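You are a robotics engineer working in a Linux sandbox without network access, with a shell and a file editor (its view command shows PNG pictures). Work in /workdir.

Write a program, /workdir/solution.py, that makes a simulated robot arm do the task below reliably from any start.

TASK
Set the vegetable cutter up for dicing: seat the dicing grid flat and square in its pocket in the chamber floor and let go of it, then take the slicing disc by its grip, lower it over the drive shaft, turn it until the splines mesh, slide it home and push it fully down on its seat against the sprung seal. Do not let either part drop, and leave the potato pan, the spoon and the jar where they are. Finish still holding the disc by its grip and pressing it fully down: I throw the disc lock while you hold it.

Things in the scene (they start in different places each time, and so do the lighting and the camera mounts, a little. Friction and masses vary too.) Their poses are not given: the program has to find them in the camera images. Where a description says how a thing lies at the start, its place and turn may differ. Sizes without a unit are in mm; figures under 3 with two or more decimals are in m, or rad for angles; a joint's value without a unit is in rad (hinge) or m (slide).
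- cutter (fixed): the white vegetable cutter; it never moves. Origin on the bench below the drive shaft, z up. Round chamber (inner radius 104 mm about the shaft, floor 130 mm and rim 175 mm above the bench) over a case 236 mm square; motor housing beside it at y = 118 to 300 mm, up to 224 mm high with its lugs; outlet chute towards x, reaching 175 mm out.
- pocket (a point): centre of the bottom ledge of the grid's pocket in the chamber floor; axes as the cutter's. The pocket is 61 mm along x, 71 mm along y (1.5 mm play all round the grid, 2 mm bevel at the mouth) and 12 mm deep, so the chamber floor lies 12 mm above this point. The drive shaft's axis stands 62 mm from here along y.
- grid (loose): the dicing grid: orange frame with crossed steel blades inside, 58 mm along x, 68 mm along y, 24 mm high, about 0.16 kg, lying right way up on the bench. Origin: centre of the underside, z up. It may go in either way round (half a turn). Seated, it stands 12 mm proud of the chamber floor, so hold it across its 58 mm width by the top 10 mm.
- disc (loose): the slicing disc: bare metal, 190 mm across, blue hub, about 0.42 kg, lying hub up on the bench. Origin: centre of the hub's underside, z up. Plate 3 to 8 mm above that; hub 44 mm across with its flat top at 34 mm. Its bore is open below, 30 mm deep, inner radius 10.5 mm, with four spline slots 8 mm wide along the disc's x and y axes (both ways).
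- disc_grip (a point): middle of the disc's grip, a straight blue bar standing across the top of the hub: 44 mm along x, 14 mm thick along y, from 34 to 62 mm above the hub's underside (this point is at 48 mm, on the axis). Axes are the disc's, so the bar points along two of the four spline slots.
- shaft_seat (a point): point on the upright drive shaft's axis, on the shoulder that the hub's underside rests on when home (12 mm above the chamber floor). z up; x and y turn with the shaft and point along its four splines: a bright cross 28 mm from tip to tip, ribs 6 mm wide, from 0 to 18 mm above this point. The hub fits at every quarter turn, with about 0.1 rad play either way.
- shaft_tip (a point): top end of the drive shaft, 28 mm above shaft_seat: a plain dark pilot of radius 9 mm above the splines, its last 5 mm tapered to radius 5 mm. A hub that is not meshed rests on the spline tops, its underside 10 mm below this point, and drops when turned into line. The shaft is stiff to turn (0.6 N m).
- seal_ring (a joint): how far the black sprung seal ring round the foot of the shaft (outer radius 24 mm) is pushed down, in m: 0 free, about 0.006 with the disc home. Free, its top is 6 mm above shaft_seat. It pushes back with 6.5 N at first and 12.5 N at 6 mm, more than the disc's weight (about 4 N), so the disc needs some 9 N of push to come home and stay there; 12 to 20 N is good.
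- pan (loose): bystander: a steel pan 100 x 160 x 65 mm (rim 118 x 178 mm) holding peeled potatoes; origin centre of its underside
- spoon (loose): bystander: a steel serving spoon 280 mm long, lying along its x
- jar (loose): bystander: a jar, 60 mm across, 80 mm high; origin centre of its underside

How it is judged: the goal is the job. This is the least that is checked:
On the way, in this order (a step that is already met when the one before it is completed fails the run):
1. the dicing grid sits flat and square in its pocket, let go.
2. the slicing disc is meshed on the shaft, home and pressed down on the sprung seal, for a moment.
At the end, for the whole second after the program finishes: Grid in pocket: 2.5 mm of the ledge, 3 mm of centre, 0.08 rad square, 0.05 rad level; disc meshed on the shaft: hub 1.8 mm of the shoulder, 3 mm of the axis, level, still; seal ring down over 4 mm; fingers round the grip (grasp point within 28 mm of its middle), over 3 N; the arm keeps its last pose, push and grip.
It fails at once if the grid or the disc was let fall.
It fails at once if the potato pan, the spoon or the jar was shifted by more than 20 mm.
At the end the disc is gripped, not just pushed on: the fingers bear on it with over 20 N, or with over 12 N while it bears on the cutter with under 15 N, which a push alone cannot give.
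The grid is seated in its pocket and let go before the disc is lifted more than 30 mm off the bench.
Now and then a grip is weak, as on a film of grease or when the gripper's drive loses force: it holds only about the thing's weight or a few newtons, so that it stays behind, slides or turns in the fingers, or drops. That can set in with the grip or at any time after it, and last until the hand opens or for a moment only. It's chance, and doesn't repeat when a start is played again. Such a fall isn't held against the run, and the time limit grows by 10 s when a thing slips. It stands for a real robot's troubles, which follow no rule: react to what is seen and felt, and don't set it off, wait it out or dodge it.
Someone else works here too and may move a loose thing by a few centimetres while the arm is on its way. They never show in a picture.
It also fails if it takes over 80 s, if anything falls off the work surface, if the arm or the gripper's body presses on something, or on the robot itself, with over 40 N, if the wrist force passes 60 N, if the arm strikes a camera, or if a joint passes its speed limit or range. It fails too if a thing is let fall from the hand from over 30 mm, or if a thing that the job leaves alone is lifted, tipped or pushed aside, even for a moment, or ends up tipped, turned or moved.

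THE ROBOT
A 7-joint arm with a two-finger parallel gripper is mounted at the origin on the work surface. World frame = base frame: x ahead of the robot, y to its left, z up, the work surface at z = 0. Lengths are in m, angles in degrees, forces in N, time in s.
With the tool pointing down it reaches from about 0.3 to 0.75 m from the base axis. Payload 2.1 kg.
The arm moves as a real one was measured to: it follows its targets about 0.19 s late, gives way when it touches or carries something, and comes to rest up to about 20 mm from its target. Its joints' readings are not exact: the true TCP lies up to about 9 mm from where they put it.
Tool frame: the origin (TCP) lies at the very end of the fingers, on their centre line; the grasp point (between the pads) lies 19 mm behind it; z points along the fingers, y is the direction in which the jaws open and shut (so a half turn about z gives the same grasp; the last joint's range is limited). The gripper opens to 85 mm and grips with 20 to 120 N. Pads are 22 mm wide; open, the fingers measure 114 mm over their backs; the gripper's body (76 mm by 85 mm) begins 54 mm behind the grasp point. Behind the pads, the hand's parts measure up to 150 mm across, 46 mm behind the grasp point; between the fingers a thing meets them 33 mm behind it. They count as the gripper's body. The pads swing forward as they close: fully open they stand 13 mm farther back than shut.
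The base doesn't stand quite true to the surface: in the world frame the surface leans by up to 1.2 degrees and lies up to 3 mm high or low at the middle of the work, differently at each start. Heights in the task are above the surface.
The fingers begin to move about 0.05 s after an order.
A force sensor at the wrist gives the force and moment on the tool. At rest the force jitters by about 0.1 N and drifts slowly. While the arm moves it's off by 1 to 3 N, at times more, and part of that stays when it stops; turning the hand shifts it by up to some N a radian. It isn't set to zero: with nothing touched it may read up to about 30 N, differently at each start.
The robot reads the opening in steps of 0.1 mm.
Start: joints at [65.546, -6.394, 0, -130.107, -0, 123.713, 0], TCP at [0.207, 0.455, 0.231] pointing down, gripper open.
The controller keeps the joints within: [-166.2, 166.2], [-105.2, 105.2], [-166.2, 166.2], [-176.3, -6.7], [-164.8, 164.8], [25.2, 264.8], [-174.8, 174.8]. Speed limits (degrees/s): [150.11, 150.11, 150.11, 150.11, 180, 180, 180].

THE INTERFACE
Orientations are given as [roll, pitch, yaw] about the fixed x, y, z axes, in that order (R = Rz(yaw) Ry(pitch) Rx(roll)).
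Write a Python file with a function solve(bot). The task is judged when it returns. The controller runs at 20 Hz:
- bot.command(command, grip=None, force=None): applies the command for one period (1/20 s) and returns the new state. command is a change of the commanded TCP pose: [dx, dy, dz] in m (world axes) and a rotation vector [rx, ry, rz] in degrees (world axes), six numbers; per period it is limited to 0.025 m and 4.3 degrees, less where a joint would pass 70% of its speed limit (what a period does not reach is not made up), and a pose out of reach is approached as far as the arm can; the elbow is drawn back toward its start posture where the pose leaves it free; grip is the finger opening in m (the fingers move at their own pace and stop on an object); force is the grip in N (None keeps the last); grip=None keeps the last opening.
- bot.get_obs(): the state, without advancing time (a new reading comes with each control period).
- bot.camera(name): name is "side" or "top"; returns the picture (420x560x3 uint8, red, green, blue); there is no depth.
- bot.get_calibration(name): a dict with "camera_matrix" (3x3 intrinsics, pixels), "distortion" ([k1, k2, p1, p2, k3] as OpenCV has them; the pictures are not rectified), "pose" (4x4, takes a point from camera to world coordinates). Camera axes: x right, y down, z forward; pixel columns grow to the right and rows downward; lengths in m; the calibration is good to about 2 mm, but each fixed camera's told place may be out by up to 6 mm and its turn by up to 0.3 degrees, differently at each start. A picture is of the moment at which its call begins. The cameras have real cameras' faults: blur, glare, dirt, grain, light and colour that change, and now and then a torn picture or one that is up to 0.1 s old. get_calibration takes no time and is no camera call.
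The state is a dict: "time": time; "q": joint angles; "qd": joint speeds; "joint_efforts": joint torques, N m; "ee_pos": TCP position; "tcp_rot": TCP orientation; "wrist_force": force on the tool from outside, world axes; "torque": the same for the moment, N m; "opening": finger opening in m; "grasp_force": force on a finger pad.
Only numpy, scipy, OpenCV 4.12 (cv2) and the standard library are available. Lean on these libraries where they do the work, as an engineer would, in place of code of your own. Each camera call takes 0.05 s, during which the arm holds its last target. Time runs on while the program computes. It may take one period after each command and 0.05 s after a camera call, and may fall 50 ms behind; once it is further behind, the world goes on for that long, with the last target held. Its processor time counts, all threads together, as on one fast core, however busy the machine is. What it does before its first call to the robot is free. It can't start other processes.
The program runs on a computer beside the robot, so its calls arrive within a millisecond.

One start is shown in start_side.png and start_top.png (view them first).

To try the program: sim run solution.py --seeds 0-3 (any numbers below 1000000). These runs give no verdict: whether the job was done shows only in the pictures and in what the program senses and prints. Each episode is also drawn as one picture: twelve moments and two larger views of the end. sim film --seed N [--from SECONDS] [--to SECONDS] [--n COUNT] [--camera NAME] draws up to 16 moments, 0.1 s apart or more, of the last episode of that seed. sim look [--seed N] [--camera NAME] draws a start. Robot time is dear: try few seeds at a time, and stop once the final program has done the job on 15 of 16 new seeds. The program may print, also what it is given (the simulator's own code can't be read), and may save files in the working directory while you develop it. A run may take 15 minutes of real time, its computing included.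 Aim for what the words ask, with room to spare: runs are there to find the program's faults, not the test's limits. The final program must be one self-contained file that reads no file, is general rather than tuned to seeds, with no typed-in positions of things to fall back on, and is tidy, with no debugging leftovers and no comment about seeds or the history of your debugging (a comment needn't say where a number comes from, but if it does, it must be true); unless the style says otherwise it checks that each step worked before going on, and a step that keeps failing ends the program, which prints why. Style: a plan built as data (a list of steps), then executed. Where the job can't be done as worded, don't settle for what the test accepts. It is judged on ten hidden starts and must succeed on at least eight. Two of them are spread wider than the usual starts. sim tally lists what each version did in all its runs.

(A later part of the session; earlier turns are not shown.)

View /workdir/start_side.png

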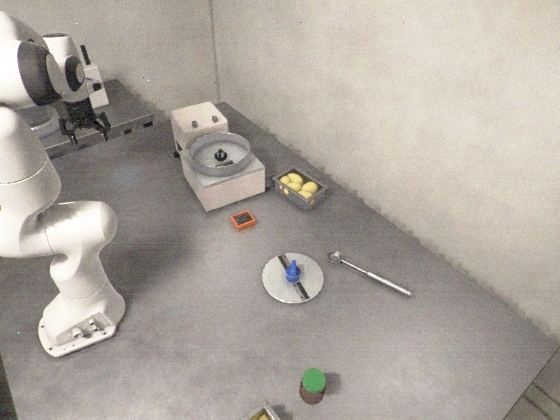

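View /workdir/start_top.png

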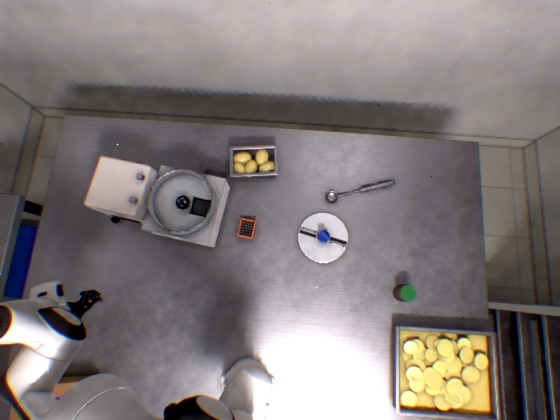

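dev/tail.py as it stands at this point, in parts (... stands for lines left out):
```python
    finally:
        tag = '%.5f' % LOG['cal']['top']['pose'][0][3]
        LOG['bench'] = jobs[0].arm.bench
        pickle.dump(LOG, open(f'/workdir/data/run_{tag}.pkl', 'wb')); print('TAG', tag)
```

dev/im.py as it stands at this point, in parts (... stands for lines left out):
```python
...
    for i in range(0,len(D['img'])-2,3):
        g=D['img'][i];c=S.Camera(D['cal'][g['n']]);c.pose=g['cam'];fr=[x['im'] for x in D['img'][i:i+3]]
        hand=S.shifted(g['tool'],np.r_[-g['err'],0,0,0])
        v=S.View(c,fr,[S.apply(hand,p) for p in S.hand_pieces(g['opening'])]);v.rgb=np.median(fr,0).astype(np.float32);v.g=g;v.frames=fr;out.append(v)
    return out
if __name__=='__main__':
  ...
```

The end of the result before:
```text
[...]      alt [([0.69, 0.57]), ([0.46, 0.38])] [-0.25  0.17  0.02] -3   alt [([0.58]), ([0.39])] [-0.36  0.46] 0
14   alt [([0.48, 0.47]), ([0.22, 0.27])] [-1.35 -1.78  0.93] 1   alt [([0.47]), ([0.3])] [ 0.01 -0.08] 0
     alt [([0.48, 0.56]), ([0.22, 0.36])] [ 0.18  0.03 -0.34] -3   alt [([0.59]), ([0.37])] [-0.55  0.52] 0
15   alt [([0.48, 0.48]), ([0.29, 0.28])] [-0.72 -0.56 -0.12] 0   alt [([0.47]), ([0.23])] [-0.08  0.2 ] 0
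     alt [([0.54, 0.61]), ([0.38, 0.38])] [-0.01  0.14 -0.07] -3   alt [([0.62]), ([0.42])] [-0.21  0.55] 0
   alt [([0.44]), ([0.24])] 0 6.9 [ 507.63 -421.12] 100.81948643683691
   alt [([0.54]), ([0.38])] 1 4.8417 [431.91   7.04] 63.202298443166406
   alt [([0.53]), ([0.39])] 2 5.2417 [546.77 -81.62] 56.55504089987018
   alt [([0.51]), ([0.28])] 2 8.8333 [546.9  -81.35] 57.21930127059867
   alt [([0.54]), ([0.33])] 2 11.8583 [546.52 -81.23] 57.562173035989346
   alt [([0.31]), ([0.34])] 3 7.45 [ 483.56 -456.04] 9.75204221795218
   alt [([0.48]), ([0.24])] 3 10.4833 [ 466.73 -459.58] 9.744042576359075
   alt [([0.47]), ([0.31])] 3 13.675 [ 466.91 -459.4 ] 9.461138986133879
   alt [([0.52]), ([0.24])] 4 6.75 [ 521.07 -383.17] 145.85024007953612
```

```bash
cd /workdir; python3 - <<'E'
s=open('solution.py').read()
s=s.replace("colour = cv2.GaussianBlur(colour, (0, 0), 4) - cv2.GaussianBlur(colour, (0, 0), 12)","colour = cv2.GaussianBlur(colour, (0, 0), 6) - cv2.GaussianBlur(colour, (0, 0), 14)")
s=s.replace("view.search(part.model, T, 5) for view in views])","view.search(part.model, T, 7) for view in views])")
s=s.replace("""    fits = [refine(part.model, T @ pose([0, 0, 0], UP * turn), views, spread) for turn in (0, np.pi / 2)]
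""","""    fits = [refine(part.model, guess, views, spread, [view.search(part.model, guess, 7)[1] for view in views])
            for guess in (T, T @ pose([0, 0, 0], UP * np.pi / 2))]
""")
open('solution.py','w').write(s)
E
cd dev; time python3 t9.py | grep -v '^ *$' | sed 's/array//g' | grep -v '^     alt'
```

```text
0   alt [([0.43, 0.47]), ([0.17, 0.25])] [ 0.67  0.28 -2.95] 0   alt [([0.48]), ([0.27])] [-0.07  0.04] 0
1   alt [([0.47, 0.48]), ([0.28, 0.22])] [-0.48 -1.96  0.82] -1   alt [([0.47]), ([0.25])] [-0.17  0.02] 0
2   alt [([0.56, 0.51]), ([0.36, 0.27])] [-1.55 -1.91  1.64] -2   alt [([0.51]), ([0.3])] [-0.34  0.16] -1
3   alt [([0.37, 0.49]), ([0.22, 0.33])] [ 2.46  0.87 -4.92] 0   alt [([0.49]), ([0.32])] [-0.21  0.3 ] 0
4   alt [([0.42, 0.51]), ([0.26, 0.29])] [-2.1  -0.53  1.05] 0   alt [([0.51]), ([0.3])] [ 0.14 -0.1 ] 0
5   alt [([0.47, 0.47]), ([0.31, 0.3 ])] [-1.66  2.74  3.82] 0   alt [([0.47]), ([0.3])] [ 0.19 -0.06] 0
6   alt [([0.36, 0.44]), ([0.25, 0.25])] [-2.73 -3.03  3.71] 2   alt [([0.45]), ([0.28])] [ 0.05 -0.04] 2
7   alt [([0.45, 0.36]), ([0.24, 0.2 ])] [-1.38 -1.11 -0.29] 2   alt [([0.41]), ([0.25])] [-1.3   1.23] 1
8   alt [([0.54, 0.43]), ([0.28, 0.26])] [-0.35  0.32 -1.07] 1   alt [([0.43]), ([0.27])] [-0.   -0.11] 0
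9   alt [([0.4 , 0.48]), ([0.32, 0.32])] [-0.17 -2.58  0.73] 1   alt [([0.49]), ([0.32])] [-0.58  0.54] 1
10   alt [([0.44, 0.4 ]), ([0.31, 0.18])] [ 0.79  2.43 -3.79] 1   alt [([0.42]), ([0.23])] [ 0.62 -0.33] 0
11   alt [([0.35, 0.55]), ([0.31, 0.3 ])] [-1.56 -0.18  1.28] 1   alt [([0.55]), ([0.32])] [ 0.08 -0.02] 0
12   alt [([0.48, 0.49]), ([0.3 , 0.27])] [-0.9   0.25 -1.33] 0   alt [([0.52]), ([0.25])] [ 0.86 -0.55] 0
13   alt [([0.41, 0.46]), ([0.28, 0.14])] [ 1.17  1.5  -3.57] -1   alt [([0.46]), ([0.25])] [0.01 0.  ] 0
14   alt [([0.48, 0.47]), ([0.26, 0.28])] [-1.4  -1.92  1.02] 1   alt [([0.47]), ([0.28])] [-0.01  0.03] 0
15   alt [([0.48, 0.48]), ([0.24, 0.31])] [-0.76 -0.56 -0.08] 0   alt [([0.47]), ([0.32])] [-0.07  0.26] 0
   alt [([0.44]), ([0.24])] 0 6.9 [ 507.63 -421.12] 100.81948643683691
   alt [([0.54]), ([0.4])] 1 4.8417 [431.91   7.04] 63.202298443166406
   alt [([0.53]), ([0.4])] 2 5.2417 [546.72 -81.65] 56.59237618561069
   alt [([0.51]), ([0.26])] 2 8.8333 [546.88 -81.31] 57.2714923508756
   alt [([0.54]), ([0.37])] 2 11.8583 [546.52 -81.23] 57.562173035989346
   alt [([0.52]), ([0.38])] 3 7.45 [ 466.7  -459.54] 9.699878967391413
   alt [([0.48]), ([0.31])] 3 10.4833 [ 466.73 -459.58] 9.744042576359075
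   alt [([0.47]), ([0.31])] 3 13.675 [ 466.91 -459.4 ] 9.461138986133879
   alt [([0.52]), ([0.3])] 4 6.75 [ 521.1  -383.12] 145.81859180380454

real	1m29.542s
user	1m28.938s
sys	0m1.095s
```

```bash
cd /workdir/dev; cat > t10.py <<'E'
from im import *
from solution import *
np.set_printoptions(precision=1,suppress=True,linewidth=170)
def model(t=11,w=11,tip=-13):
    M={'linkage':Shape(box((-16,16),(-70,70),(-58,-110)))}
    for s in(-1,1):
        M[f'f{s}']=Shape(np.vstack([box((-w,w),(s*42.5,s*(42.5+t*.6)),(tip,)),box((-w,w),(s*42.5,s*(42.5+t)),(tip-14,-55))]),'dark',('linkage',f'f{-s}'))
    return M
ze=[7.5,5.3,2,2.5,7.6];ims=[];V=[]
for seed in range(5):
    for v in views(seed):
        g=v.g
        if g['n']=='side' and g['t']>2 and g['opening']>.08 and g['tool'][2,3]<.15 and not 49<g['t']<51:
            v.screens=[];V.append((seed,v))
def fit(seed,v,M):
    G=shifted(v.g['tool'],np.r_[0,0,-ze[seed]*1e-3,0,0,0]);return refine(M,G,[v],[.02,.02,0,0,0,0],[v.search(M,G,8)[1]])
for t in(8,11,14):
  for w in(9,11): print(t,w,np.mean([fit(s,v,model(t,w))[1] for s,v in V]).round(3))
M=model()
for seed,v in V:
    T,s=fit(seed,v,M);print(seed,round(v.g['t']),(v.g['tool'][:2,3]-T[:2,3])*1e3,s.round(2)*100)
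    ims.append(overlay(v,[(M,T)],T[:3,3]+[0,0,.04],36,5))
cv2.imwrite('/tmp/a.png',grid(ims,5))
E
python3 t10.py
```

View /tmp/a.png

```text
8 9 0.296
8 11 0.306
11 9 0.352
11 11 0.369
14 9 0.388
14 11 0.393
0 7 [-8.5 -8.8] [45.]
0 29 [-14.8 -10.5] [51.]
1 5 [ 0.4 38.1] [28.]
1 27 [ -7.  -16.3] [17.]
2 5 [-10.4 -12.4] [20.]
2 9 [ -7.1 -10.9] [59.]
2 12 [-10.9 -11.3] [23.]
2 34 [ -8.5 -14.3] [25.]
3 7 [-3.4 -1. ] [25.]
3 10 [-10.3  -7.8] [55.]
3 14 [ -6.  -19.6] [21.]
3 60 [-10.  -10.7] [59.]
4 7 [-3.8 -8.2] [44.]
4 28 [  0.6 -12.4] [47.]
```

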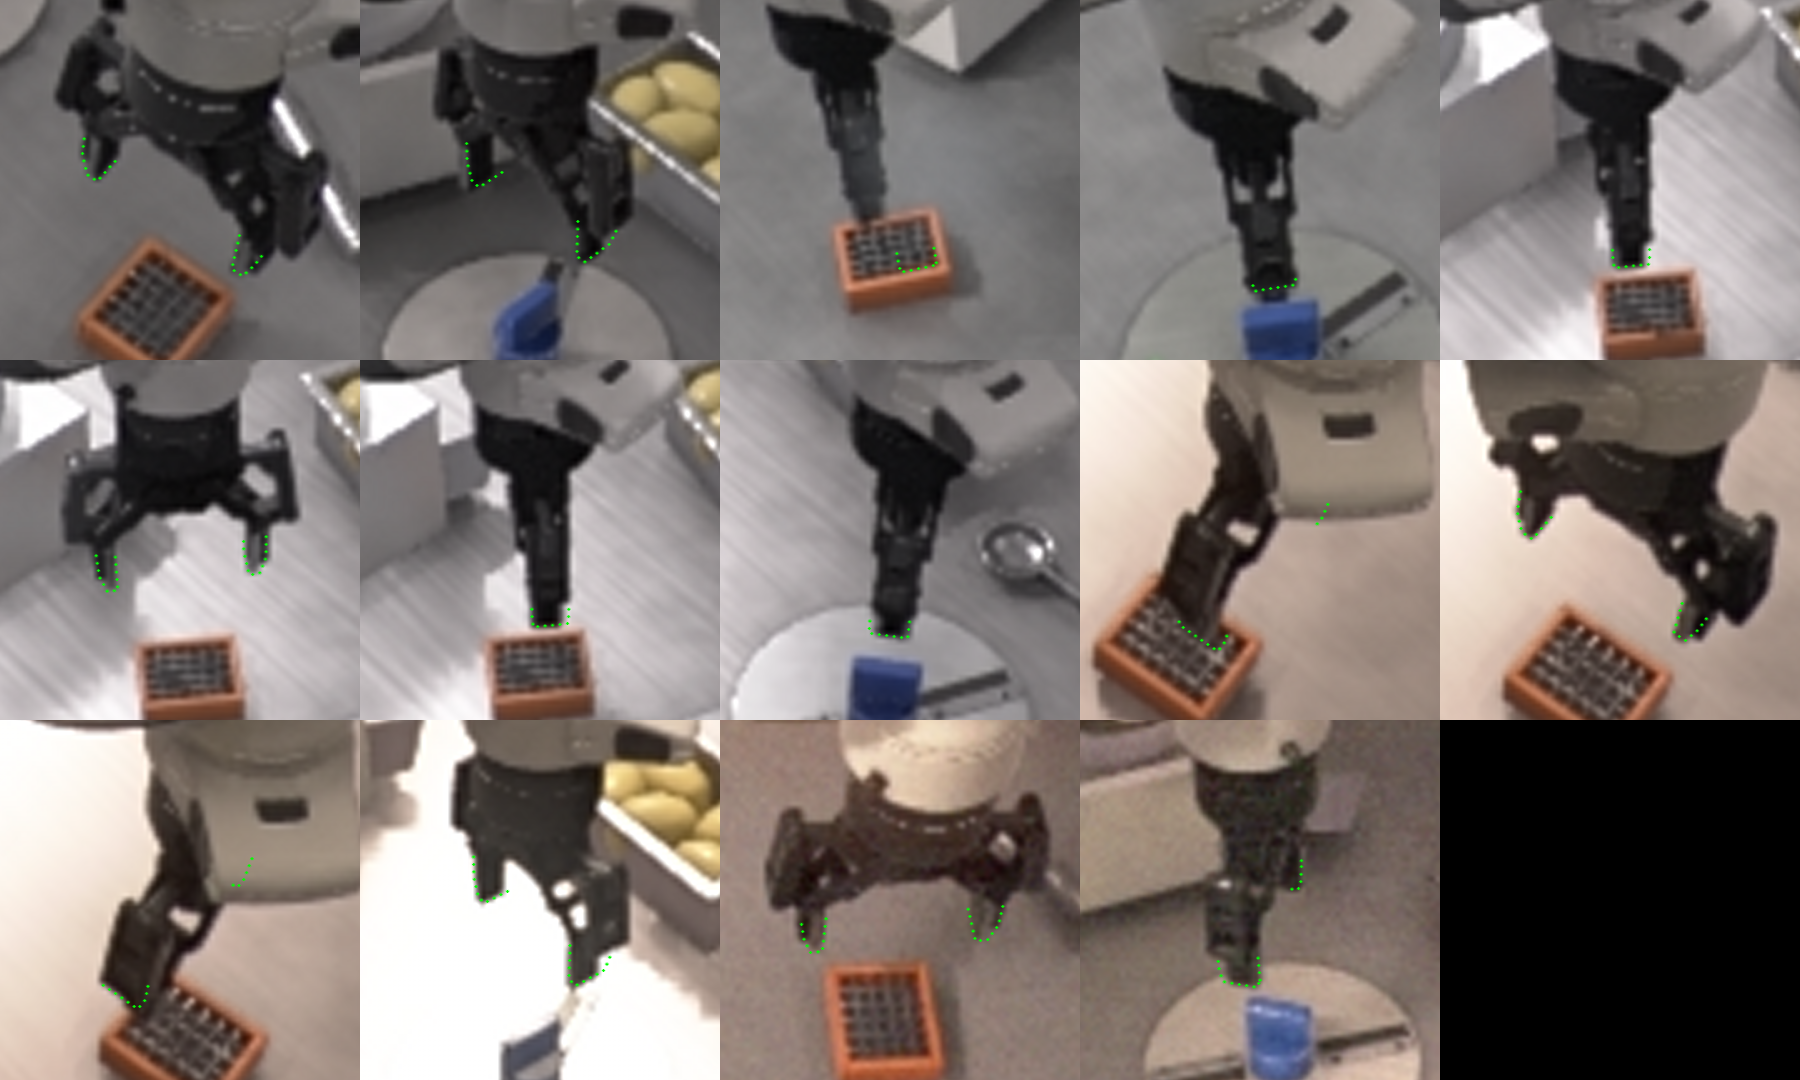

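```bash
cd /workdir/dev; python3 - <<'E'
from util import *
np.set_printoptions(precision=1,suppress=True,linewidth=170)
L,_=pickle.load(open('../data/exp1.pkl','rb'));A=lambda k:np.array([l[k] for l in L]);t=A('time')
w=np.c_[A('wrist_force'),A('torque')];z=w[(t>34)&(t<35)].mean(0);c=w[(t>36.4)&(t<37.2)].mean(0)-z;print(c*100,-c[4]/c[0],c[3]/c[1])
L=pickle.load(open('../data/run3.pkl','rb'))['obs'];t=A('time');w=np.c_[A('wrist_force'),A('torque')]-A('zero');P=A('place')
for t0 in np.arange(30.4,36.5,.3):
    m=(t>t0)&(t<t0+.3);f=w[m].mean(0);rz=-.29
    print(round(t0,1),(P[m].mean(0)[:3]-P[t>30.3][0,:3])*1e3,np.array([rz*f[0]-f[4],f[3]+rz*f[1]])/f[2]*1e3,f[:3])
E
```

```text
[-841.3  244.6 2133.5   77.5  232.8    3. ] 0.27671507340564583 0.31667040698246346
30.4 [0.7 0.4 0.2] [-32.7  22.1] [-0.6 -0.3  4.4]
30.7 [1.  0.6 0.1] [-26.3   5.9] [-0.7  0.   6.2]
31.0 [1.  0.7 0.1] [-28.2   6.4] [-0.2 -0.7  6.8]
31.3 [1.  0.7 0.1] [-27.7   8.9] [-0.  -1.   7.3]
31.6 [1.  0.7 0.1] [-28.6   5.6] [-0.2 -0.   8.2]
31.9 [1.  0.6 0.1] [-24.9   4.7] [-0.6  1.2  7.8]
32.2 [1.3 0.  0.1] [-22.1   4.3] [-0.7  1.   7.1]
32.5 [ 1.3 -0.   0.1] [-20.7   9.1] [-0.2 -0.7  7.4]
32.8 [1.  0.6 0.1] [-24.8   8.7] [ 0.7 -1.3  7.7]
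33.1 [0.5 1.8 0.1] [-24.7  -1.2] [0.8 0.1 7.7]
33.4 [0.1 0.7 0. ] [-25.1  -0. ] [0.3 1.9 6.9]
33.7 [-0.2 -0.5 -0. ] [-20.6 -10. ] [0.4 2.3 6.5]
34.0 [-0.3 -0.3  0. ] [-25.9  -0.2] [1.  0.2 6. ]
34.3 [-1.8  1.1 -0.1] [-26.    7.3] [ 0.8 -1.3  7.5]
34.6 [-2.5  2.3 -0.1] [-31.6   6. ] [ 0.4 -0.2  8.2]
34.9 [-2.3  1.5 -0.1] [-29.5   3.4] [-0.7  2.   7.5]
35.2 [-1.5 -0.6 -0.1] [-28.4  -3.4] [-0.8  3.1  6.6]
35.5 [-1.4 -0.5 -0. ] [-34.6   3.7] [-0.8  0.9  5.4]
35.8 [-1.2  0.2 -0. ] [-28.1   7.4] [ 0.  -0.9  6.1]
36.1 [-1.8  1.9 -0. ] [-17.3   6.7] [ 0.1 -0.7  5.8]
36.4 [-1.9  2.  -0.1] [-13.    0.2] [-0.9  1.2  7. ]
```

```bash
cd /workdir; python3 - <<'E'
s=open('solution.py').read()
def rep(a,b):
    global s
    assert s.count(a)==1,a
    s=s.replace(a,b)
rep("from dataclasses import dataclass, field\nfrom typing import Callable\n","from dataclasses import dataclass, replace\nfrom functools import partial\nfrom typing import Callable\n")
rep("""SEAT, SPLINE_TOP, SHAFT_TIP = 0.142, 0.160, 0.170
POCKET_Y, RIM_Y = -0.062, -0.104
""","""SEAT, SPLINE_TOP = 0.142, 0.160
POCKET_Y, RIM_Y = -0.062, -0.104
""")
rep("""OPEN, GRIP_FORCE = 0.085, 80.0
HOME_PUSH = 20.0  # on the cutter: the disc's weight and some 16 N from the arm
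TRAVEL_HEIGHT = 0.27
""","""OPEN, GRIP_FORCE, WEAK_GRIP = 0.085, 80.0, 35.0
HOME_PUSH = 20.0  # on the cutter: the disc's weight and some 16 N from the arm

WRIST_LEVER = 0.28  # the moment is read about a point this far behind the TCP
ABOVE_CUTTER, ABOVE_LOOSE_THINGS = 0.27, 0.13
TRIES = 4
""")
rep("""

def hand_pieces(opening):""","""OPEN_FINGERS = {  # in the tool frame
    'linkage': Shape(box((-16, 16), (-70, 70), (-58, -110))),
    **{name: Shape(np.r_[box((-11, 11), (side * 42.5, side * 51), (-13,)),
                         box((-11, 11), (side * 42.5, side * 56.5), (-27, -55))], 'dark', ('linkage', other))
       for name, other, side in (('left', 'right', -1), ('right', 'left', 1))},
}


def held_grid(side):
    \"\"\"The grid with a finger in front of its +x or -x side.\"\"\"
    return {'finger': Shape(box((side * 28, side * 38), (-16, 16), (14, 60))),
            **{name: replace(shape, behind=('finger',)) for name, shape in GRID.items()}}


def hand_pieces(opening):""")
rep('''    """What one camera sees: three frames merged, less what the convex `screens` hide."""

    def __init__(self, camera, frames, screens=()):
        self.camera = camera
''','''    """What one camera sees, from three frames merged."""

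    def __init__(self, camera, frames):
        self.camera = camera
        self.screens, self.windows = [], []
''')
rep('''        self.screens = [cv2.convexHull(camera.project(s).astype(np.float32))[:, 0] for s in screens]
''','''
    def masked(self, screens=(), windows=()):
        """This view less what lies behind the convex screens or outside the windows (points in space)."""
        view = copy(self)
        view.screens, view.windows = [
            [cv2.convexHull(self.camera.project(points).astype(np.float32))[:, 0] for points in group]
            for group in (screens, windows)]
        return view
''')
rep("from dataclasses","from copy import copy\nfrom dataclasses")
rep("""            for k in shape.within:
                seen &= inside(hulls[k][1], uv, -2.0)
""","""            for window in [hulls[k][1] for k in shape.within] + self.windows:
                seen &= inside(window, uv, -2.0)
""")
rep('''def peaks(score''','''def track(model, T, views, spread, reach=7):
    """As refine, for a pose that may be up to reach pixels off."""
    return refine(model, T, views, spread, [view.search(model, T, reach)[1] for view in views])


def peaks(score''')
rep("T, _ = refine(CUTTER, T, [top], [0.02, 0.02, 0, 0, 0, 0.1], [top.search(CUTTER, T, 2)[1]])","T, _ = track(CUTTER, T, [top], [0.02, 0.02, 0, 0, 0, 0.1], reach=2)")
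a=s.index("    fits = [refine(part.model, guess");b=s.index("    return max(fits")
s=s[:a]+"    fits = [track(part.model, T @ pose([0, 0, 0], UP * turn), views, spread) for turn in (0, np.pi / 2)]\n"+s[b:]
rep("""    top: float
    pose: np.ndarray = None
""","""    top: float
    pose: np.ndarray = None  # where it lay when last seen
    searched_for: bool = False  # whether that was in a search with both cameras just now
    taken_at: np.ndarray = None  # the tool's place when it was gripped on the bench

    @property
    def in_cutter(self):
        return self.pose[2, 3] > 0.1
""")
s=s[:s.index("# ---------------------------------------------------------------- the arm")]+'''# ---------------------------------------------------------------- the arm

class Arm:
    """Moves the downward-pointing tool between places (x, y, z, yaw) in the bench frame.

    The arm is soft and its joints stick, so what is sent is the goal plus a trim. In free air the
    trim integrates the position error; in contact it integrates the force error.
    """
    GAIN = 0.17
    STIFFNESS, TURN_STIFFNESS = 800.0, 25.0

    def __init__(self, bot, watch):
        self.bot = bot
        self.watch = watch  # called after every period
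        self.bench = np.eye(4)
        self.goal = np.zeros(4)
        self.zero = np.zeros(6)
        self.wrenches, self.heights, self.grasp_forces = deque(maxlen=5), deque(maxlen=6), deque(maxlen=3)
        self.free_trim = np.zeros(6)
        self.read(bot.get_obs())
        self.sent = self.tool
        self.relax()

    def read(self, obs):
        turn = Rotation.from_euler('xyz', obs['tcp_rot'], degrees=True)
        self.tool = np.linalg.inv(self.bench) @ pose(obs['ee_pos'], turn.as_rotvec())
        self.place = np.r_[self.tool[:3, 3], self.goal[3] + wrap(yaw_of(self.tool) - self.goal[3])]
        self.wrenches.append(np.r_[obs['wrist_force'], obs['torque']])
        self.force, self.torque = np.split(self.wrenches[-1] - self.zero, 2)
        self.heights.append(self.place[2])
        self.opening = obs['opening']
        self.grasp_forces.append(obs['grasp_force'])

    def set_bench(self, bench):
        self.bench = bench
        self.read(self.bot.get_obs())
        self.relax()

    def tare(self):
        self.zero = np.mean(self.wrenches, 0)
        self.force, self.torque = np.zeros(3), np.zeros(3)

    def relax(self):
        """Stops pushing: aims at where the tool is."""
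        self.goal, self.expected = self.place.copy(), self.place.copy()
        self.recent_goals = deque([self.goal] * 4, maxlen=4)
        self.trim = self.free_trim.copy()

    def error(self):
        """How far the tool is from where the lagging arm should be by now."""
        turn = tool_pose(self.expected)[:3, :3] @ self.tool[:3, :3].T
        return np.r_[self.expected[:3] - self.place[:3], Rotation.from_matrix(turn).as_rotvec()]

    def contact_point(self, below):
        """Where, from the tool's axis, the push acts on a level this far below the TCP."""
        fx, fy, fz, tx, ty, _ = np.mean(self.wrenches, 0) - self.zero
        lever = WRIST_LEVER + below
        return np.array([-lever * fx - ty, tx - lever * fy]) / max(fz, 2.0)

    def send(self, goal, **gripper):
        self.goal = np.array(goal, float)
        target = self.bench @ shifted(tool_pose(self.goal), self.trim)
        move = limited(target[:3, 3] - self.sent[:3, 3], 0.024)
        turn = limited(Rotation.from_matrix(target[:3, :3] @ self.sent[:3, :3].T).as_rotvec(), np.radians(4.2))
        self.sent = shifted(self.sent, np.r_[move, turn])
        self.read(self.bot.command([*move, *np.degrees(turn)], **gripper))
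        self.recent_goals.append(self.goal)
        self.expected += 0.5 * (self.recent_goals[0] - self.expected)
        self.watch()

    def follow(self, goal, **gripper):
        """One period of motion in free air."""
        most = np.array([0.003] * 3 + [0.015] * 3)
        self.trim = np.clip(self.trim + self.GAIN * np.clip(self.error(), -most, most), -8 * most, 8 * most)
        self.free_trim = self.trim.copy()
        self.send(goal, **gripper)

    def push(self, load, goal=None, speed=0.025, guided=False, untwist=False, **gripper):
        """One period of pushing down with this load, giving way to sideways forces.

        A guided part is left to find its own place, and with untwist its own turn too.
        """
        error = self.error()
        sideways = (self.force[:2] - limited(self.force[:2], 1.0)) / self.STIFFNESS
        self.trim[:2] += self.GAIN * limited(sideways if guided else sideways + error[:2], 0.008)
        self.trim[2] += np.clip(self.GAIN * (self.force[2] - load) / self.STIFFNESS, -speed * PERIOD, 0.003)
        if untwist:
            error[5] = self.torque[2] / self.TURN_STIFFNESS
        self.trim[3:] = np.clip(self.trim[3:] + self.GAIN * error[3:], -0.05, 0.05)
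        self.send(self.goal if goal is None else goal, **gripper)

    def touch(self, load, expected, slack=0.015, creep=False, **manner):
        """Lowers the tool until it rests on something, at most slack below the expected height.

        With creep it covers the last stretch slowly, for a hard surface. Returns the height.
        """
        for _ in range(160):
            slow = creep and self.place[2] < expected + 0.012
            self.push(load, speed=0.011 if slow else 0.025, **manner)
            if self.force[2] > 0.7 * load and np.ptp(self.heights) < 0.0003:
                return self.place[2]
            if self.place[2] < expected - slack:
                break
        raise Setback('felt nothing to rest on')

    def settle(self, tolerance, seconds=1.2):
        for _ in range(round(seconds / PERIOD)):
            self.follow(self.goal)
            if np.linalg.norm(self.goal[:3] - self.place[:3]) < tolerance and np.ptp(self.heights) < tolerance:
                break

    def move(self, *places, speed=0.33, guard=20.0, **gripper):
        """Passes through the places, swinging about the base; stops if the hand meets something."""
        knots = np.array([self.goal, *places], float)
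        knots[:, :2] = np.c_[np.hypot(knots[:, 0], knots[:, 1]), np.arctan2(knots[:, 1], knots[:, 0])]
        legs = np.diff(knots, axis=0)
        lengths = np.linalg.norm([legs[:, 0], legs[:, 1] * np.maximum(knots[1:, 0], 0.4), legs[:, 2]], axis=0)
        turns = np.maximum(np.abs(legs[:, 3]), np.abs(legs[:, 3] - legs[:, 1]))
        times = np.r_[0, np.cumsum(np.maximum(lengths / speed, turns / 1.3) + 1e-6)]
        clock = np.arange(-3, times[-1] / PERIOD + 4) * PERIOD
        path = np.array([np.interp(clock, times, column) for column in knots.T]).T
        for i, (radius, bearing, z, yaw) in enumerate(uniform_filter1d(path, 7, axis=0, mode='nearest')):
            self.follow([radius * np.cos(bearing), radius * np.sin(bearing), z, yaw], **gripper)
            if i > 5 and np.linalg.norm(self.force) > guard:  # an earlier push takes some periods to fade
                raise Setback('met something on the way')

    def travel(self, place, height, **manner):
        """Goes up to at least this height, across, and down to the place."""
        height = max(height, place[2])
        self.move([*self.goal[:2], max(height, self.goal[2]), self.goal[3]],
                  [*place[:2], height, place[3]], place, **manner)

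    def fingers(self, opening, load=None):
        """Works the fingers gently, in free air or pushing down with a load, until they stop."""
        order, widths = self.opening, deque(maxlen=4)
        for _ in range(50):
            order += np.clip(opening - order, -0.003, 0.006)
            if load:
                self.push(load, guided=True, grip=order, force=GRIP_FORCE)
            else:
                self.follow(self.goal, grip=order, force=GRIP_FORCE)
            widths.append(self.opening)
            if order == opening and len(widths) == 4 and np.ptp(widths) < 0.0003:
                break

    def yaw_for(self, xy, yaw):
        """Of the hand's two ways round for this yaw, the nearer that leaves the last joint room."""
        options = self.goal[3] + wrap(yaw - self.goal[3], np.pi) + np.pi * np.array([0, -1, 1])
        options = options[np.abs(options - np.arctan2(xy[1], xy[0])) < np.radians(150)]
        return options[np.abs(options - self.goal[3]).argmin()]


# ---------------------------------------------------------------- the job

class Job:
    """The steps of the plan, and what they learn for one another."""

    def __init__(self, bot):
        self.bot = bot
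        self.arm = Arm(bot, self.watch_grip)
        self.cameras = {}
        self.cutter = None
        self.grid = Part('grid', GRID, ORANGE, 0.018, GRID_WIDTH, np.pi / 2, GRID_HEIGHT)
        self.disc = Part('disc', DISC, BLUE, 0.040, BAR_WIDTH, 0.0, BAR_TOP)
        self.arm_error = np.zeros(3)  # the TCP's reading less its place as the cameras have it
        self.cutter_rise = 0.0  # the height part of that error at the cutter
        self.held = None
        self.offset = None  # the TCP's reading less the held part's origin
        self.carrying = False  # whether a weak grip calls for putting the part back

    # ---- helpers

    def look(self, name):
        return View(self.cameras[name], [self.bot.camera(name) for _ in range(3)])

    def hand(self):
        """The tool's pose as the cameras have it."""
        return shifted(self.arm.tool, np.r_[-self.arm_error, 0, 0, 0])

    def past_hand(self, view):
        return view.masked(screens=[apply(self.hand(), piece) for piece in hand_pieces(self.arm.opening)])

    def into_chamber(self, view):
        return view.masked(windows=[apply(self.cutter, CUTTER['rim'].corners)])

    def over(self, part, height):
        """The tool's place at this height above the part's underside, turned to grip it."""
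        xyz = part.pose[:3, 3] + self.arm_error + UP * height
        return np.r_[xyz, self.arm.yaw_for(xyz, yaw_of(part.pose) + part.hand_turn)]

    def in_cutter(self, y, z):
        """The tool's place that puts the held part's origin at this point of the cutter, square to it."""
        xyz = apply(self.cutter, [0, y, z]) + self.offset
        return np.r_[xyz, self.arm.yaw_for(xyz, yaw_of(self.cutter) + self.held.hand_turn)]

    def held_height(self):
        return self.arm.place[2] - self.offset[2]

    def clear_height(self, place):
        """A height at which the empty hand can cross from where it is to this place."""
        x, y, _ = apply(np.linalg.inv(self.cutter), np.linspace(self.arm.goal[:3], place[:3], 30)).T
        return ABOVE_CUTTER if np.any((np.abs(x) < 0.4) & (y > -0.21)) else ABOVE_LOOSE_THINGS

    def grip_is_weak(self):
        return max(self.arm.grasp_forces) < WEAK_GRIP

    def watch_grip(self):
        part = self.held
        if part and self.arm.opening < part.width - 0.008:
            self.held, self.carrying = None, False
            stayed = np.linalg.norm(self.arm.place[:3] - part.pose[:3, 3]) < part.top + 0.05 and not part.in_cutter
            raise Setback(f'the {part.name} slipped out of the fingers',
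                          f'hover over the {part.name}' if stayed else f'search for the {part.name}')
        if self.carrying and self.grip_is_weak():
            self.carrying = False
            raise Setback(f'the grip on the {part.name} has gone weak', f'put the {part.name} back')

    def close_on(self, part, load=None):
        """Grips the part, which must be resting on something; a weak grip is taken afresh."""
        arm = self.arm
        self.held = None
        for _ in range(3):
            arm.fingers(part.width - 0.012, load)
            if not -0.006 < arm.opening - part.width < 0.002:
                break
            if not self.grip_is_weak():
                self.held = part
                return
            print(f'         weak grip on the {part.name}: gripping again')
            arm.fingers(part.width + 0.014, load)
        reason = f'no good grip on the {part.name} ({arm.opening / MM:.0f} mm, {max(arm.grasp_forces):.0f} N)'
        arm.fingers(min(OPEN, arm.opening + 0.03))
        raise Setback(reason, f'hover over the {part.name}')

    def slide_in(self, below):
        """Slides the held part, pressed lightly down, until it sinks below this height.

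        A contact near the axis is the shaft's tip, to be sought; one farther out is an edge, to be left.
        """
        arm = self.arm
        start = arm.goal.copy()
        for _ in range(80):
            if self.held_height() < below:
                return
            contact = arm.contact_point(self.offset[2])
            on_tip = self.held is self.disc and np.linalg.norm(contact) < 0.04
            lead = limited(arm.goal[:2] + limited(contact if on_tip else -contact, 0.0004) - arm.place[:2], 0.004)
            arm.push(8, np.r_[start[:2] + limited(arm.place[:2] + lead - start[:2], 0.014), start[2:]])
        raise Setback(f'felt no way in for the {self.held.name}')

    def grid_is_seated(self, T):
        """Whether the top corners nearest the shaft, which both cameras see, are at their seated height."""
        corners = apply(np.linalg.inv(self.cutter) @ T, box((-29, 29), (-34, 34), (24,)))
        nearest = corners[np.argsort(corners[:, 1])[2:]]
        return np.abs(nearest - [0, POCKET_Y + 0.034, LEDGE + GRID_HEIGHT])[:, 1:].max() < 0.0055

    # ---- steps for either part

    def survey(self):
        self.cameras = {name: Camera(self.bot.get_calibration(name)) for name in ('top', 'side')}
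        views = [self.look('top'), self.look('side')]
        cutter, support = fit_cutter(*views)
        if support.min() < 0.18:
            raise Setback('no cutter to be seen')
        normal = cutter[:3, 2]
        bench = pose(UP * (normal @ cutter[:3, 3]) / normal[2], np.cross(UP, normal))
        self.cutter = np.linalg.inv(bench) @ cutter
        for camera in self.cameras.values():
            camera.pose = np.linalg.inv(bench) @ camera.pose
        for part in (self.grid, self.disc):
            part.pose, support = fit_part(part, views, 0.0)
            if support.mean() < 0.27:
                raise Setback(f'no {part.name} to be seen')
        self.arm.set_bench(bench)
        self.arm.tare()

    def hover(self, part):
        """Stops above the part, jaws side-on to the camera, and sees where the part and the fingers are now."""
        arm, eye = self.arm, self.cameras['side'].pose[:3, 3]
        arm.relax()
        searched_for, part.searched_for = part.searched_for, False
        for _ in range(3):
            place = self.over(part, part.top + 0.055)
            sight = place[:3] - eye
            side_on = np.arctan2(sight[1], sight[0])
            place[3] = arm.yaw_for(place, side_on + np.clip(wrap(place[3] - side_on, np.pi), -0.4, 0.4))
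            arm.travel(place, self.clear_height(place), grip=OPEN)
            arm.settle(0.004)
            view = self.look('side')
            hand, support = track(OPEN_FINGERS, self.hand(), [view], [0.015, 0.015, 0, 0, 0, 0])
            if support[0] > 0.3 and np.linalg.norm(arm.place[:2] - hand[:2, 3]) < 0.025:
                self.arm_error[:2] = arm.place[:2] - hand[:2, 3]
            if part.in_cutter:
                return
            seen, support = fit_part(part, [self.past_hand(view)], part.pose[2, 3], part.pose)
            if support[0] < 0.23:
                if searched_for:
                    return
                raise Setback(f'lost sight of the {part.name}', f'search for the {part.name}')
            moved = np.linalg.norm(seen[:2, 3] - part.pose[:2, 3])
            if moved < 0.004 and abs(wrap(yaw_of(seen) - yaw_of(part.pose), np.pi)) < 0.08:
                return
            print(f'         the {part.name} lies {moved / MM:.0f} mm from where it was')
            part.pose = seen
        raise Setback(f'the {part.name} will not lie still', f'search for the {part.name}')

    def learn_height(self, rise):
        """Takes a felt height error, which also moves the fingers' seen place along the line of sight."""
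        sight = self.arm.place[:3] - self.cameras['side'].pose[:3, 3]
        self.arm_error += sight * (rise - self.arm_error[2]) / sight[2]

    def take(self, part, underside):
        """Grips the part, whose underside is at this reading of height."""
        arm = self.arm
        self.close_on(part)
        if part.in_cutter:
            self.cutter_rise = self.arm_error[2]
        else:
            part.taken_at, self.cutter_rise = arm.place.copy(), self.cutter_rise or underside
        self.offset = np.r_[self.arm_error[:2], arm.place[2] - underside + self.cutter_rise]

    def carry(self, y):
        """Lifts the held part and brings it above the rim's height, at this y of the cutter."""
        arm = self.arm
        arm.relax()
        self.carrying = True
        place = self.in_cutter(y, RIM + 0.022)
        if arm.goal[2] < place[2] - 0.03:
            arm.move(arm.goal + [0, 0, 0.025, 0], speed=0.1)
        arm.travel(place, place[2] + 0.018)
        arm.settle(0.002)

    def put_back(self, part):
        """Sets the part down where it was taken from and lets go, to grip it afresh."""
        arm = self.arm
        arm.relax()
        self.carrying = False
        place = part.taken_at.copy()
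        place[3] = arm.yaw_for(place, place[3])
        if np.linalg.norm(arm.goal[:2] - place[:2]) > 0.015:
            arm.travel(place + [0, 0, 0.04, 0], RIM + 0.04 + self.offset[2], speed=0.25)
        else:
            arm.move([*place[:2], min(arm.goal[2], place[2] + 0.04), place[3]], speed=0.2)
        arm.settle(0.004)
        arm.tare()
        arm.touch(5, place[2], slack=0.02)
        arm.relax()
        self.held = None
        arm.fingers(min(OPEN, part.width + 0.04))
        part.pose = pose([*(place[:2] - self.arm_error[:2]), 0], UP * (place[3] - part.hand_turn))

    def search(self, part):
        """Clears both cameras' view and looks for a lost part on the bench and in the chamber."""
        arm = self.arm
        arm.relax()
        bearing = np.arctan2(self.cutter[1, 3], self.cutter[0, 3]) + 0.7
        lookout = 0.43 * np.array([np.cos(bearing), np.sin(bearing)])
        arm.travel([*lookout, 0.3, arm.yaw_for(lookout, bearing)], 0.3, grip=part.width + 0.012)
        top, side = self.look('top'), self.look('side')
        on_bench, bench_support = fit_part(part, [top, side], 0.0)
        level = FLOOR if part is self.grid else SPLINE_TOP
        inside_chamber, _ = fit_part(part, [top], level, self.cutter)
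        inside_chamber, support = track(part.model, inside_chamber, [top, self.into_chamber(side)],
                                        [0.01, 0.01, 0.01, 0.1, 0.1, 0.1], reach=3)
        if max(bench_support.mean(), support[0]) < 0.27:
            raise Setback(f'no {part.name} to be seen lying the right way up')
        part.searched_for = True
        if bench_support.mean() > support[0]:
            part.pose = on_bench
        elif part is self.grid and self.grid_is_seated(inside_chamber):
            return 'hover over the disc'
        else:
            height = FLOOR if part is self.grid else inside_chamber[2, 3]
            part.pose = pose([*inside_chamber[:2, 3], height], UP * yaw_of(inside_chamber))

    # ---- the grid

    def grip_grid(self):
        """Feels for the ground with the fingers astride the grid, rises, and grips its top."""
        arm, grid = self.arm, self.grid
        opening = 0.078 if grid.in_cutter else OPEN
        setback = pad_setback(opening)
        arm.move(self.over(grid, GRID_HEIGHT + 0.02 - setback), speed=0.12, grip=opening)
        arm.settle(0.003)
        arm.tare()
        ground = arm.touch(5, self.over(grid, -setback)[2], creep=True) + setback
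        contact = arm.contact_point(0.0)
        arm.relax()
        if ground - grid.pose[2, 3] > 0.015:
            grid.pose[:2, 3] += limited(contact, 0.008)
            arm.move(arm.goal + [0, 0, 0.02, 0], speed=0.1)
            raise Setback('a finger landed on the grid')
        self.learn_height(ground - grid.pose[2, 3])
        # In the chamber the grid may lie partly in its pocket, so it is gripped lower.
        tips = 0.009 if grid.in_cutter else GRID_HEIGHT - GRID_BITE
        place = self.over(grid, tips - pad_setback(GRID_WIDTH))
        place[:2] = arm.goal[:2] + limited(place[:2] - arm.goal[:2], 0.008)
        arm.move([*arm.goal[:2], place[2], place[3]], place, speed=0.08)
        arm.settle(0.001)
        self.take(grid, ground)

    def gauge_grid(self):
        """Rests the grid on the rim, where its height is known, and sees from the side where it is."""
        arm = self.arm
        arm.tare()
        height = arm.touch(4, RIM + self.offset[2], slack=0.012)
        view = self.look('side')
        guess = pose([*(arm.place[:2] - self.offset[:2]), RIM], UP * (arm.place[3] - self.grid.hand_turn))
        model = held_grid(np.sign(apply(np.linalg.inv(guess), view.camera.pose[:3, 3])[0]))
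        seen, support = track(model, guess, [view], [0.02, 0.02, 0, 0, 0, 0])
        leaning, _ = refine(model, seen, [view], [0.005, 0.005, 0, 0.1, 0.1, 0])
        if support[0] < 0.25 or tilt_of(leaning) > 0.14:
            raise Setback('the grid does not sit square in the fingers')
        self.offset = np.r_[arm.place[:2], height] - seen[:3, 3]

    def seat_grid(self):
        """Lowers the grid, at first clear of the wall and then clear of the seal ring, and presses it in."""
        arm = self.arm
        arm.relax()
        self.carrying = False
        arm.move(arm.goal + [0, 0, 0.014, 0], self.in_cutter(POCKET_Y + 0.005, RIM + 0.014), speed=0.1)
        arm.settle(0.002)
        arm.tare()
        arm.move(self.in_cutter(POCKET_Y + 0.004, RIM - 0.008), self.in_cutter(POCKET_Y, SEAT + 0.006),
                 speed=0.04, guard=8)
        ledge = LEDGE + self.offset[2]
        arm.touch(7, ledge)
        self.slide_in(FLOOR - 0.005)
        arm.touch(12, ledge, guided=True, untwist=True)

    def release_grid(self):
        """Lets go, feels the chamber floor for its true height, and sees that the grid lies in its pocket."""
        arm = self.arm
        arm.relax()
        self.held = None
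        opening = GRID_WIDTH + 0.014
        arm.fingers(opening)
        arm.tare()
        floor = FLOOR - pad_setback(opening)
        self.cutter_rise = arm.touch(4, floor + self.cutter_rise, creep=True) - floor
        self.learn_height(self.cutter_rise)
        arm.relax()
        arm.move([*arm.goal[:2], ABOVE_CUTTER, arm.goal[3]], speed=0.25)
        seated = self.cutter @ pose([0, POCKET_Y, LEDGE])
        seen, support = track(GRID, seated, [self.into_chamber(self.look('side'))],
                              [0.002, 0.002, 0.01, 0.05, 0.1, 0], reach=4)
        if support[0] < 0.2 or not self.grid_is_seated(seen):
            raise Setback('the grid does not look seated')

    # ---- the disc

    def grip_disc(self):
        """Feels for the hub's top with the fingers loosely round the bar, then grips the bar."""
        arm, disc = self.arm, self.disc
        arm.move(self.over(disc, BAR_TOP + 0.015), self.over(disc, BAR_TOP - 0.012), speed=0.12, grip=0.06)
        arm.settle(0.003)
        arm.fingers(BAR_WIDTH + 0.009)
        arm.tare()
        expected = self.over(disc, HUB_TOP)[2]
        hub = arm.touch(5, expected, creep=True)
        arm.relax()
        if hub > expected + 0.012:
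            raise Setback('the fingers did not reach the hub')
        self.take(disc, hub - HUB_TOP)

    def gauge_disc(self):
        """Sees from the side where the disc hangs."""
        arm = self.arm
        view = self.past_hand(self.look('side'))
        guess = pose(arm.place[:3] - self.offset, UP * arm.place[3])
        seen, support = track(DISC, guess, [view], [0.02, 0.02, 0, 0.02, 0.02, 0.03])
        leaning, _ = refine(DISC, seen, [view], [0.005, 0.005, 0, 0.1, 0.1, 0.03])
        if support[0] < 0.18 or abs(leaning[2, 0]) > 0.035:
            raise Setback('the disc does not hang square in the fingers')
        self.offset = arm.place[:3] - seen[:3, 3]

    def lower_disc(self):
        """Lowers the disc over the shaft's pilot until it rests on the splines or the seal."""
        arm = self.arm
        self.carrying = False
        arm.tare()
        arm.move(self.in_cutter(0, RIM + 0.018), self.in_cutter(0, RIM + 0.004), speed=0.04, guard=8)
        seat = SEAT + self.offset[2]
        arm.touch(7, seat)
        self.slide_in(SPLINE_TOP + 0.003)
        arm.touch(7, seat, guided=True)

    def mesh_disc(self):
        """Turns the disc on the spline tops, towards the middle of the last joint's range, until it drops."""
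        arm = self.arm
        start = self.held_height()
        if start < SPLINE_TOP - 0.008:
            return
        sense = 1 if np.arctan2(arm.place[1], arm.place[0]) > arm.place[3] else -1
        for _ in range(95):
            arm.push(9, arm.goal + [0, 0, 0, sense * 0.022], guided=True)
            if self.held_height() < start - 0.002:
                arm.goal[3] = arm.place[3]
                return
        raise Setback('the splines did not mesh')

    def press_disc(self):
        arm = self.arm
        arm.touch(HOME_PUSH, SEAT + self.offset[2], guided=True, untwist=True)
        for _ in range(20):
            arm.push(HOME_PUSH, guided=True, untwist=True)
        if self.held_height() > SEAT + 0.0025:
            raise Setback(f'the disc stands {(self.held_height() - SEAT) / MM:.1f} mm above its seat')
        if self.grip_is_weak():
            raise Setback('the grip on the disc has gone weak')

    def regrip_disc(self):
        """With the disc on the shaft, loosens the fingers, lets their tips bear on the hub, and grips again."""
        arm = self.arm
        self.held = None
        arm.fingers(BAR_WIDTH + 0.012, load=8)
        arm.touch(8, SEAT + HUB_TOP + self.cutter_rise, guided=True)
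        self.close_on(self.disc, load=8)
        self.offset[2] = HUB_TOP + self.cutter_rise


# ---------------------------------------------------------------- the plan

@dataclass
class Step:
    """After a setback the plan goes to `fallback`, or tries the step again.

    After success it goes to the step that the action names, or to `then`, or to the next in the list.
    """
    name: str
    action: Callable
    fallback: str = None
    then: str = None


def make_plan(job):
    grid, disc = job.grid, job.disc
    return [
        Step('survey the bench', job.survey),
        Step('hover over the grid', partial(job.hover, grid)),
        Step('grip the grid', job.grip_grid),
        Step('carry the grid', partial(job.carry, RIM_Y)),
        Step('gauge the grid', job.gauge_grid, 'put the grid back'),
        Step('seat the grid', job.seat_grid, 'carry the grid'),
        Step('release the grid', job.release_grid, 'search for the grid'),
        Step('hover over the disc', partial(job.hover, disc)),
        Step('grip the disc', job.grip_disc, 'hover over the disc'),
        Step('carry the disc', partial(job.carry, 0.0)),
        Step('gauge the disc', job.gauge_disc, 'put the disc back'),
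        Step('lower the disc', job.lower_disc, 'put the disc back'),
        Step('mesh the disc', job.mesh_disc, 'regrip the disc'),
        Step('press the disc home', job.press_disc, 'regrip the disc', then='finish'),
        # Reached only after a setback:
        Step('search for the grid', partial(job.search, grid), then='hover over the grid'),
        Step('put the grid back', partial(job.put_back, grid), then='hover over the grid'),
        Step('search for the disc', partial(job.search, disc), then='hover over the disc'),
        Step('put the disc back', partial(job.put_back, disc), then='hover over the disc'),
        Step('regrip the disc', job.regrip_disc, then='mesh the disc'),
    ]


def solve(bot):
    cv2.setNumThreads(1)
    plan = make_plan(Job(bot))
    names = [step.name for step in plan]
    failures = Counter()
    name = names[0]
    while name != 'finish':
        index = names.index(name)
        step = plan[index]
        print(f'{bot.get_obs()["time"]:5.1f} s  {name}')
        try:
            name = step.action() or step.then or names[index + 1]
        except Setback as setback:
            failures[name] += 1
            if failures[name] >= TRIES:
                print(f'Stopping: could not {name} in {TRIES} tries: {setback}.')
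                return
            print(f'         setback: {setback}')
            name = setback.resume or step.fallback or name
    print('The grid is seated and the disc is held home: throw the lock.')
'''
open('solution.py','w').write(s)
E
cat > dev/tail.py <<'E'


_solve = solve
FAULT = None
def solve(bot):
    import pickle
    global track, refine, make_plan
    np.set_printoptions(precision=1, suppress=True, linewidth=200)
    LOG = {'obs': [], 'img': [], 'cal': {n: bot.get_calibration(n) for n in ('top', 'side')}}
    tag = '%.5f' % LOG['cal']['top']['pose'][0][3]
    jobs = []; cur = {'name': '', 't0': 0, 'fits': [], 'fmax': 0, 'n': Counter()}
    _refine, _plan = refine, make_plan
    def refine(*a, **k):
        T, s = _refine(*a, **k); cur['fits'].append((T, s)); return T, s
    def make_plan(job):
        jobs.append(job); plan = _plan(job)
        for st in plan:
            def act(f=st.action, n=st.name):
                cur.update(name=n, t0=bot.get_obs()['time'], fits=[], fmax=0); cur['n'][n] += 1
                try: return f()
                finally:
                    a = job.arm; out = ['F%.0f' % cur['fmax']]
                    if cur['fits']: out.append('sup ' + ' '.join('/'.join('%.2f' % x for x in s) for T, s in cur['fits']))
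                    if 'gauge' in n or 'release' in n or 'search' in n:
                        if cur['fits']:
                            T = np.linalg.inv(job.cutter) @ cur['fits'][-1][0]; out.append('last %s lean %s' % (T[:3, 3] * 1e3, np.degrees(T[2, :2])))
                    if n.split()[0] in ('hover', 'grip', 'release'): out.append('err %s rise %.1f' % (job.arm_error * 1e3, job.cutter_rise * 1e3))
                    if job.held and 'carry' not in n: out.append('off %s at %s yaw %.0f' % (job.offset * 1e3, apply(np.linalg.inv(job.cutter), a.place[:3] - job.offset) * 1e3, np.degrees(a.place[3])))
                    if 'press' in n: out.append('force %s grip %.0f tilt %s' % (a.force, a.grasp_forces[-1], np.degrees(a.tool[:2, 2])))
                    if 'carry' not in n: print('             #', ' | '.join(out))
            st.action = act
        return plan
    class P:
        def __getattr__(self, k): return getattr(bot, k)
        def command(self, c, **k):
            j = jobs[0]; a = j.arm
            if FAULT: k = FAULT(tag, cur, bot.get_obs()['time'] - cur['t0'], j, k)
            o = bot.command(c, **k); cur['fmax'] = max(cur['fmax'], np.linalg.norm(a.force))
            LOG['obs'].append(dict(o, goal=a.goal.copy(), trim=a.trim.copy(), zero=a.zero, expected=a.expected.copy(), place=a.place.copy(), err=a.error(), step=cur['name']))
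            return o
        def camera(self, n):
            im = bot.camera(n); j = jobs[0]
            LOG['img'].append(dict(n=n, im=im, t=bot.get_obs()['time'], tool=j.arm.tool.copy(), opening=j.arm.opening, cam=j.cameras[n].pose.copy(), err=j.arm_error.copy(),
                 cutter=j.cutter, grid=j.grid.pose, disc=j.disc.pose, step=cur['name'], offset=None if j.offset is None else j.offset.copy()))
            return im
    try:
        _solve(P())
    finally:
        LOG['bench'] = jobs[0].arm.bench
        pickle.dump(LOG, open(f'/workdir/data/run_{tag}.pkl', 'wb')); print('TAG', tag)
E
sed -i 's#cat solution.py dev/tail.py#cat solution.py dev/tail.py $2#; s#^cat /tmp/out_$1.txt#python3 dev/fmt.py /tmp/out_$1.txt#' dev/go.sh
cat > dev/fmt.py <<'E'
import sys,re
t=open(sys.argv[1]).read()
t=re.sub(r'\n +#',' #',t);t=re.sub(r' +TAG.*\n| +printed:\n','',t);t=t.replace('(forces smoothed over 0.04 s; joint_speed as a share of its limit)','');t=re.sub(r'\n +','\n ',t);print(t)
E
cd dev; sed -i "s/v=S.View(c,fr,\[S.apply(hand,p) for p in S.hand_pieces(g\['opening'\])\])/v=S.View(c,fr)/" im.py
cat > t11.py <<'E'
from im import *
from solution import *
np.set_printoptions(precision=1,suppress=True,linewidth=170)
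for seed in range(5):
    for v in views(seed):
        g=v.g;tool=g['tool']
        if g['n']!='side' or g['t']<2: continue
        if .065<g['opening']<.075:
            w=v.masked(windows=[apply(g['cutter'],CUTTER['rim'].corners)]);print(seed,'seated',end=' ')
            for dz in(0,-.012):
                T,s=track(GRID,g['cutter']@pose([0,POCKET_Y,LEDGE+dz]),[w],[.002,.002,.01,.05,.1,0],4)
                c=apply(np.linalg.inv(g['cutter'])@T,box((-29,29),(34,),(24,)))-[0,POCKET_Y+.034,.142];print(c[:,1:].ravel()*1e3,s*100,end=' ')
            print()
        if .05<g['opening']<.06:
            guess=pose([*tool[:2,3],RIM],UP*(yaw_of(tool)-np.pi/2));M=held_grid(np.sign(apply(np.linalg.inv(guess),v.camera.pose[:3,3])[0]))
            T,s=track(M,guess,[v],[.02,.02,0,0,0,0]);L,_=refine(M,T,[v],[.005,.005,0,.1,.1,0]);print(seed,'gauge',(tool[:2,3]-T[:2,3])*1e3,s*100,np.degrees(L[2,:2]))
        if g['opening']<.02:
            hand=shifted(tool,np.r_[-g['err'],0,0,0]);w=v.masked([apply(hand,p) for p in hand_pieces(g['opening'])])
            guess=pose(tool[:3,3]-g['err']-UP*.035,UP*yaw_of(tool));print(seed,'disc',end=' ')
            for sp in(0,.02,.1):
                T,s=track(DISC,guess,[w],[.02,.02,0,sp,sp,.03]);print((tool[:2,3]-T[:2,3])*1e3,s*100,np.degrees(T[2,:2]),end=' | ')
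            print()
E
python3 t11.py
```

```text
0 gauge [-1.1 -7.2] [49.5] [-0.8  2.3]
0 gauge [-1.2 -7.3] [48.1] [-1.   3.1]
0 seated [-0.3  2.9 -0.3  2.9] [44.] [-0.   2.8 -0.   2.6] [44.9] 
0 disc [  3.2 -11.1] [53.] [0. 0.] | [  3.  -10.7] [57.8] [-0.6  1. ] | [  2.9 -10.9] [59.2] [-0.9  1.3] | 
1 gauge [ 2.6 -5.1] [54.9] [ 0.5 -2.4]
1 gauge [ 2.5 -5.1] [54.7] [ 0.2 -2.7]
1 seated [-0.6  3.7 -0.6  2.1] [47.5] [-0.4  3.3 -0.4  1.9] [47.4] 
1 disc [  3. -10.] [45.7] [0. 0.] | [  2.5 -13.4] [51.6] [0.1 2.4] | [  2.2 -14.9] [55.] [0.1 3.6] | 
2 gauge [ -5.4 -12.2] [41.9] [1.1 0.8]
2 gauge [ -5.4 -12.3] [41.3] [0.6 0.5]
2 seated [-0.3 -2.6 -0.3 -3.6] [40.7] [-0.  -3.1 -0.  -3.6] [39.5] 
2 disc [-1.3 -9.5] [43.5] [0. 0.] | [ -2.7 -12.1] [59.4] [0.1 2.2] | [ -2.8 -12.2] [59.9] [0.  2.4] | 
3 gauge [-2.7 -3.7] [40.6] [ 3.6 -1.4]
3 gauge [-2.8 -3.7] [39.6] [ 3.  -0.7]
3 gauge [-1.8 -3. ] [46.2] [0.9 0.7]
3 gauge [-2.3 -3.6] [46.2] [-0.1  0.1]
3 seated [-0.3  2.8 -0.3 -1.2] [46.8] [-0.1  1.7 -0.1 -1.2] [45.9] 
3 disc [ 5.  -8.5] [65.4] [0. 0.] | [ 4.6 -9.1] [67.] [0.3 0.6] | [ 4.6 -9. ] [66.2] [0.3 0.6] | 
4 gauge [ 3.6 -3.3] [43.2] [-2.4 -0.3]
4 gauge [ 3.4 -2.9] [43.3] [-1.7 -0.7]
4 seated [ 0.1  0.9  0.1 -0.7] [35.6] [0.1 0.9 0.1 1.3] [34.2] 
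4 disc [ 13.1 -13. ] [40.6] [0. 0.] | [ 11.9 -13. ] [48.3] [-0.7  2. ] | [ 12.  -12.9] [49.6] [-1.6  2.6] |
```

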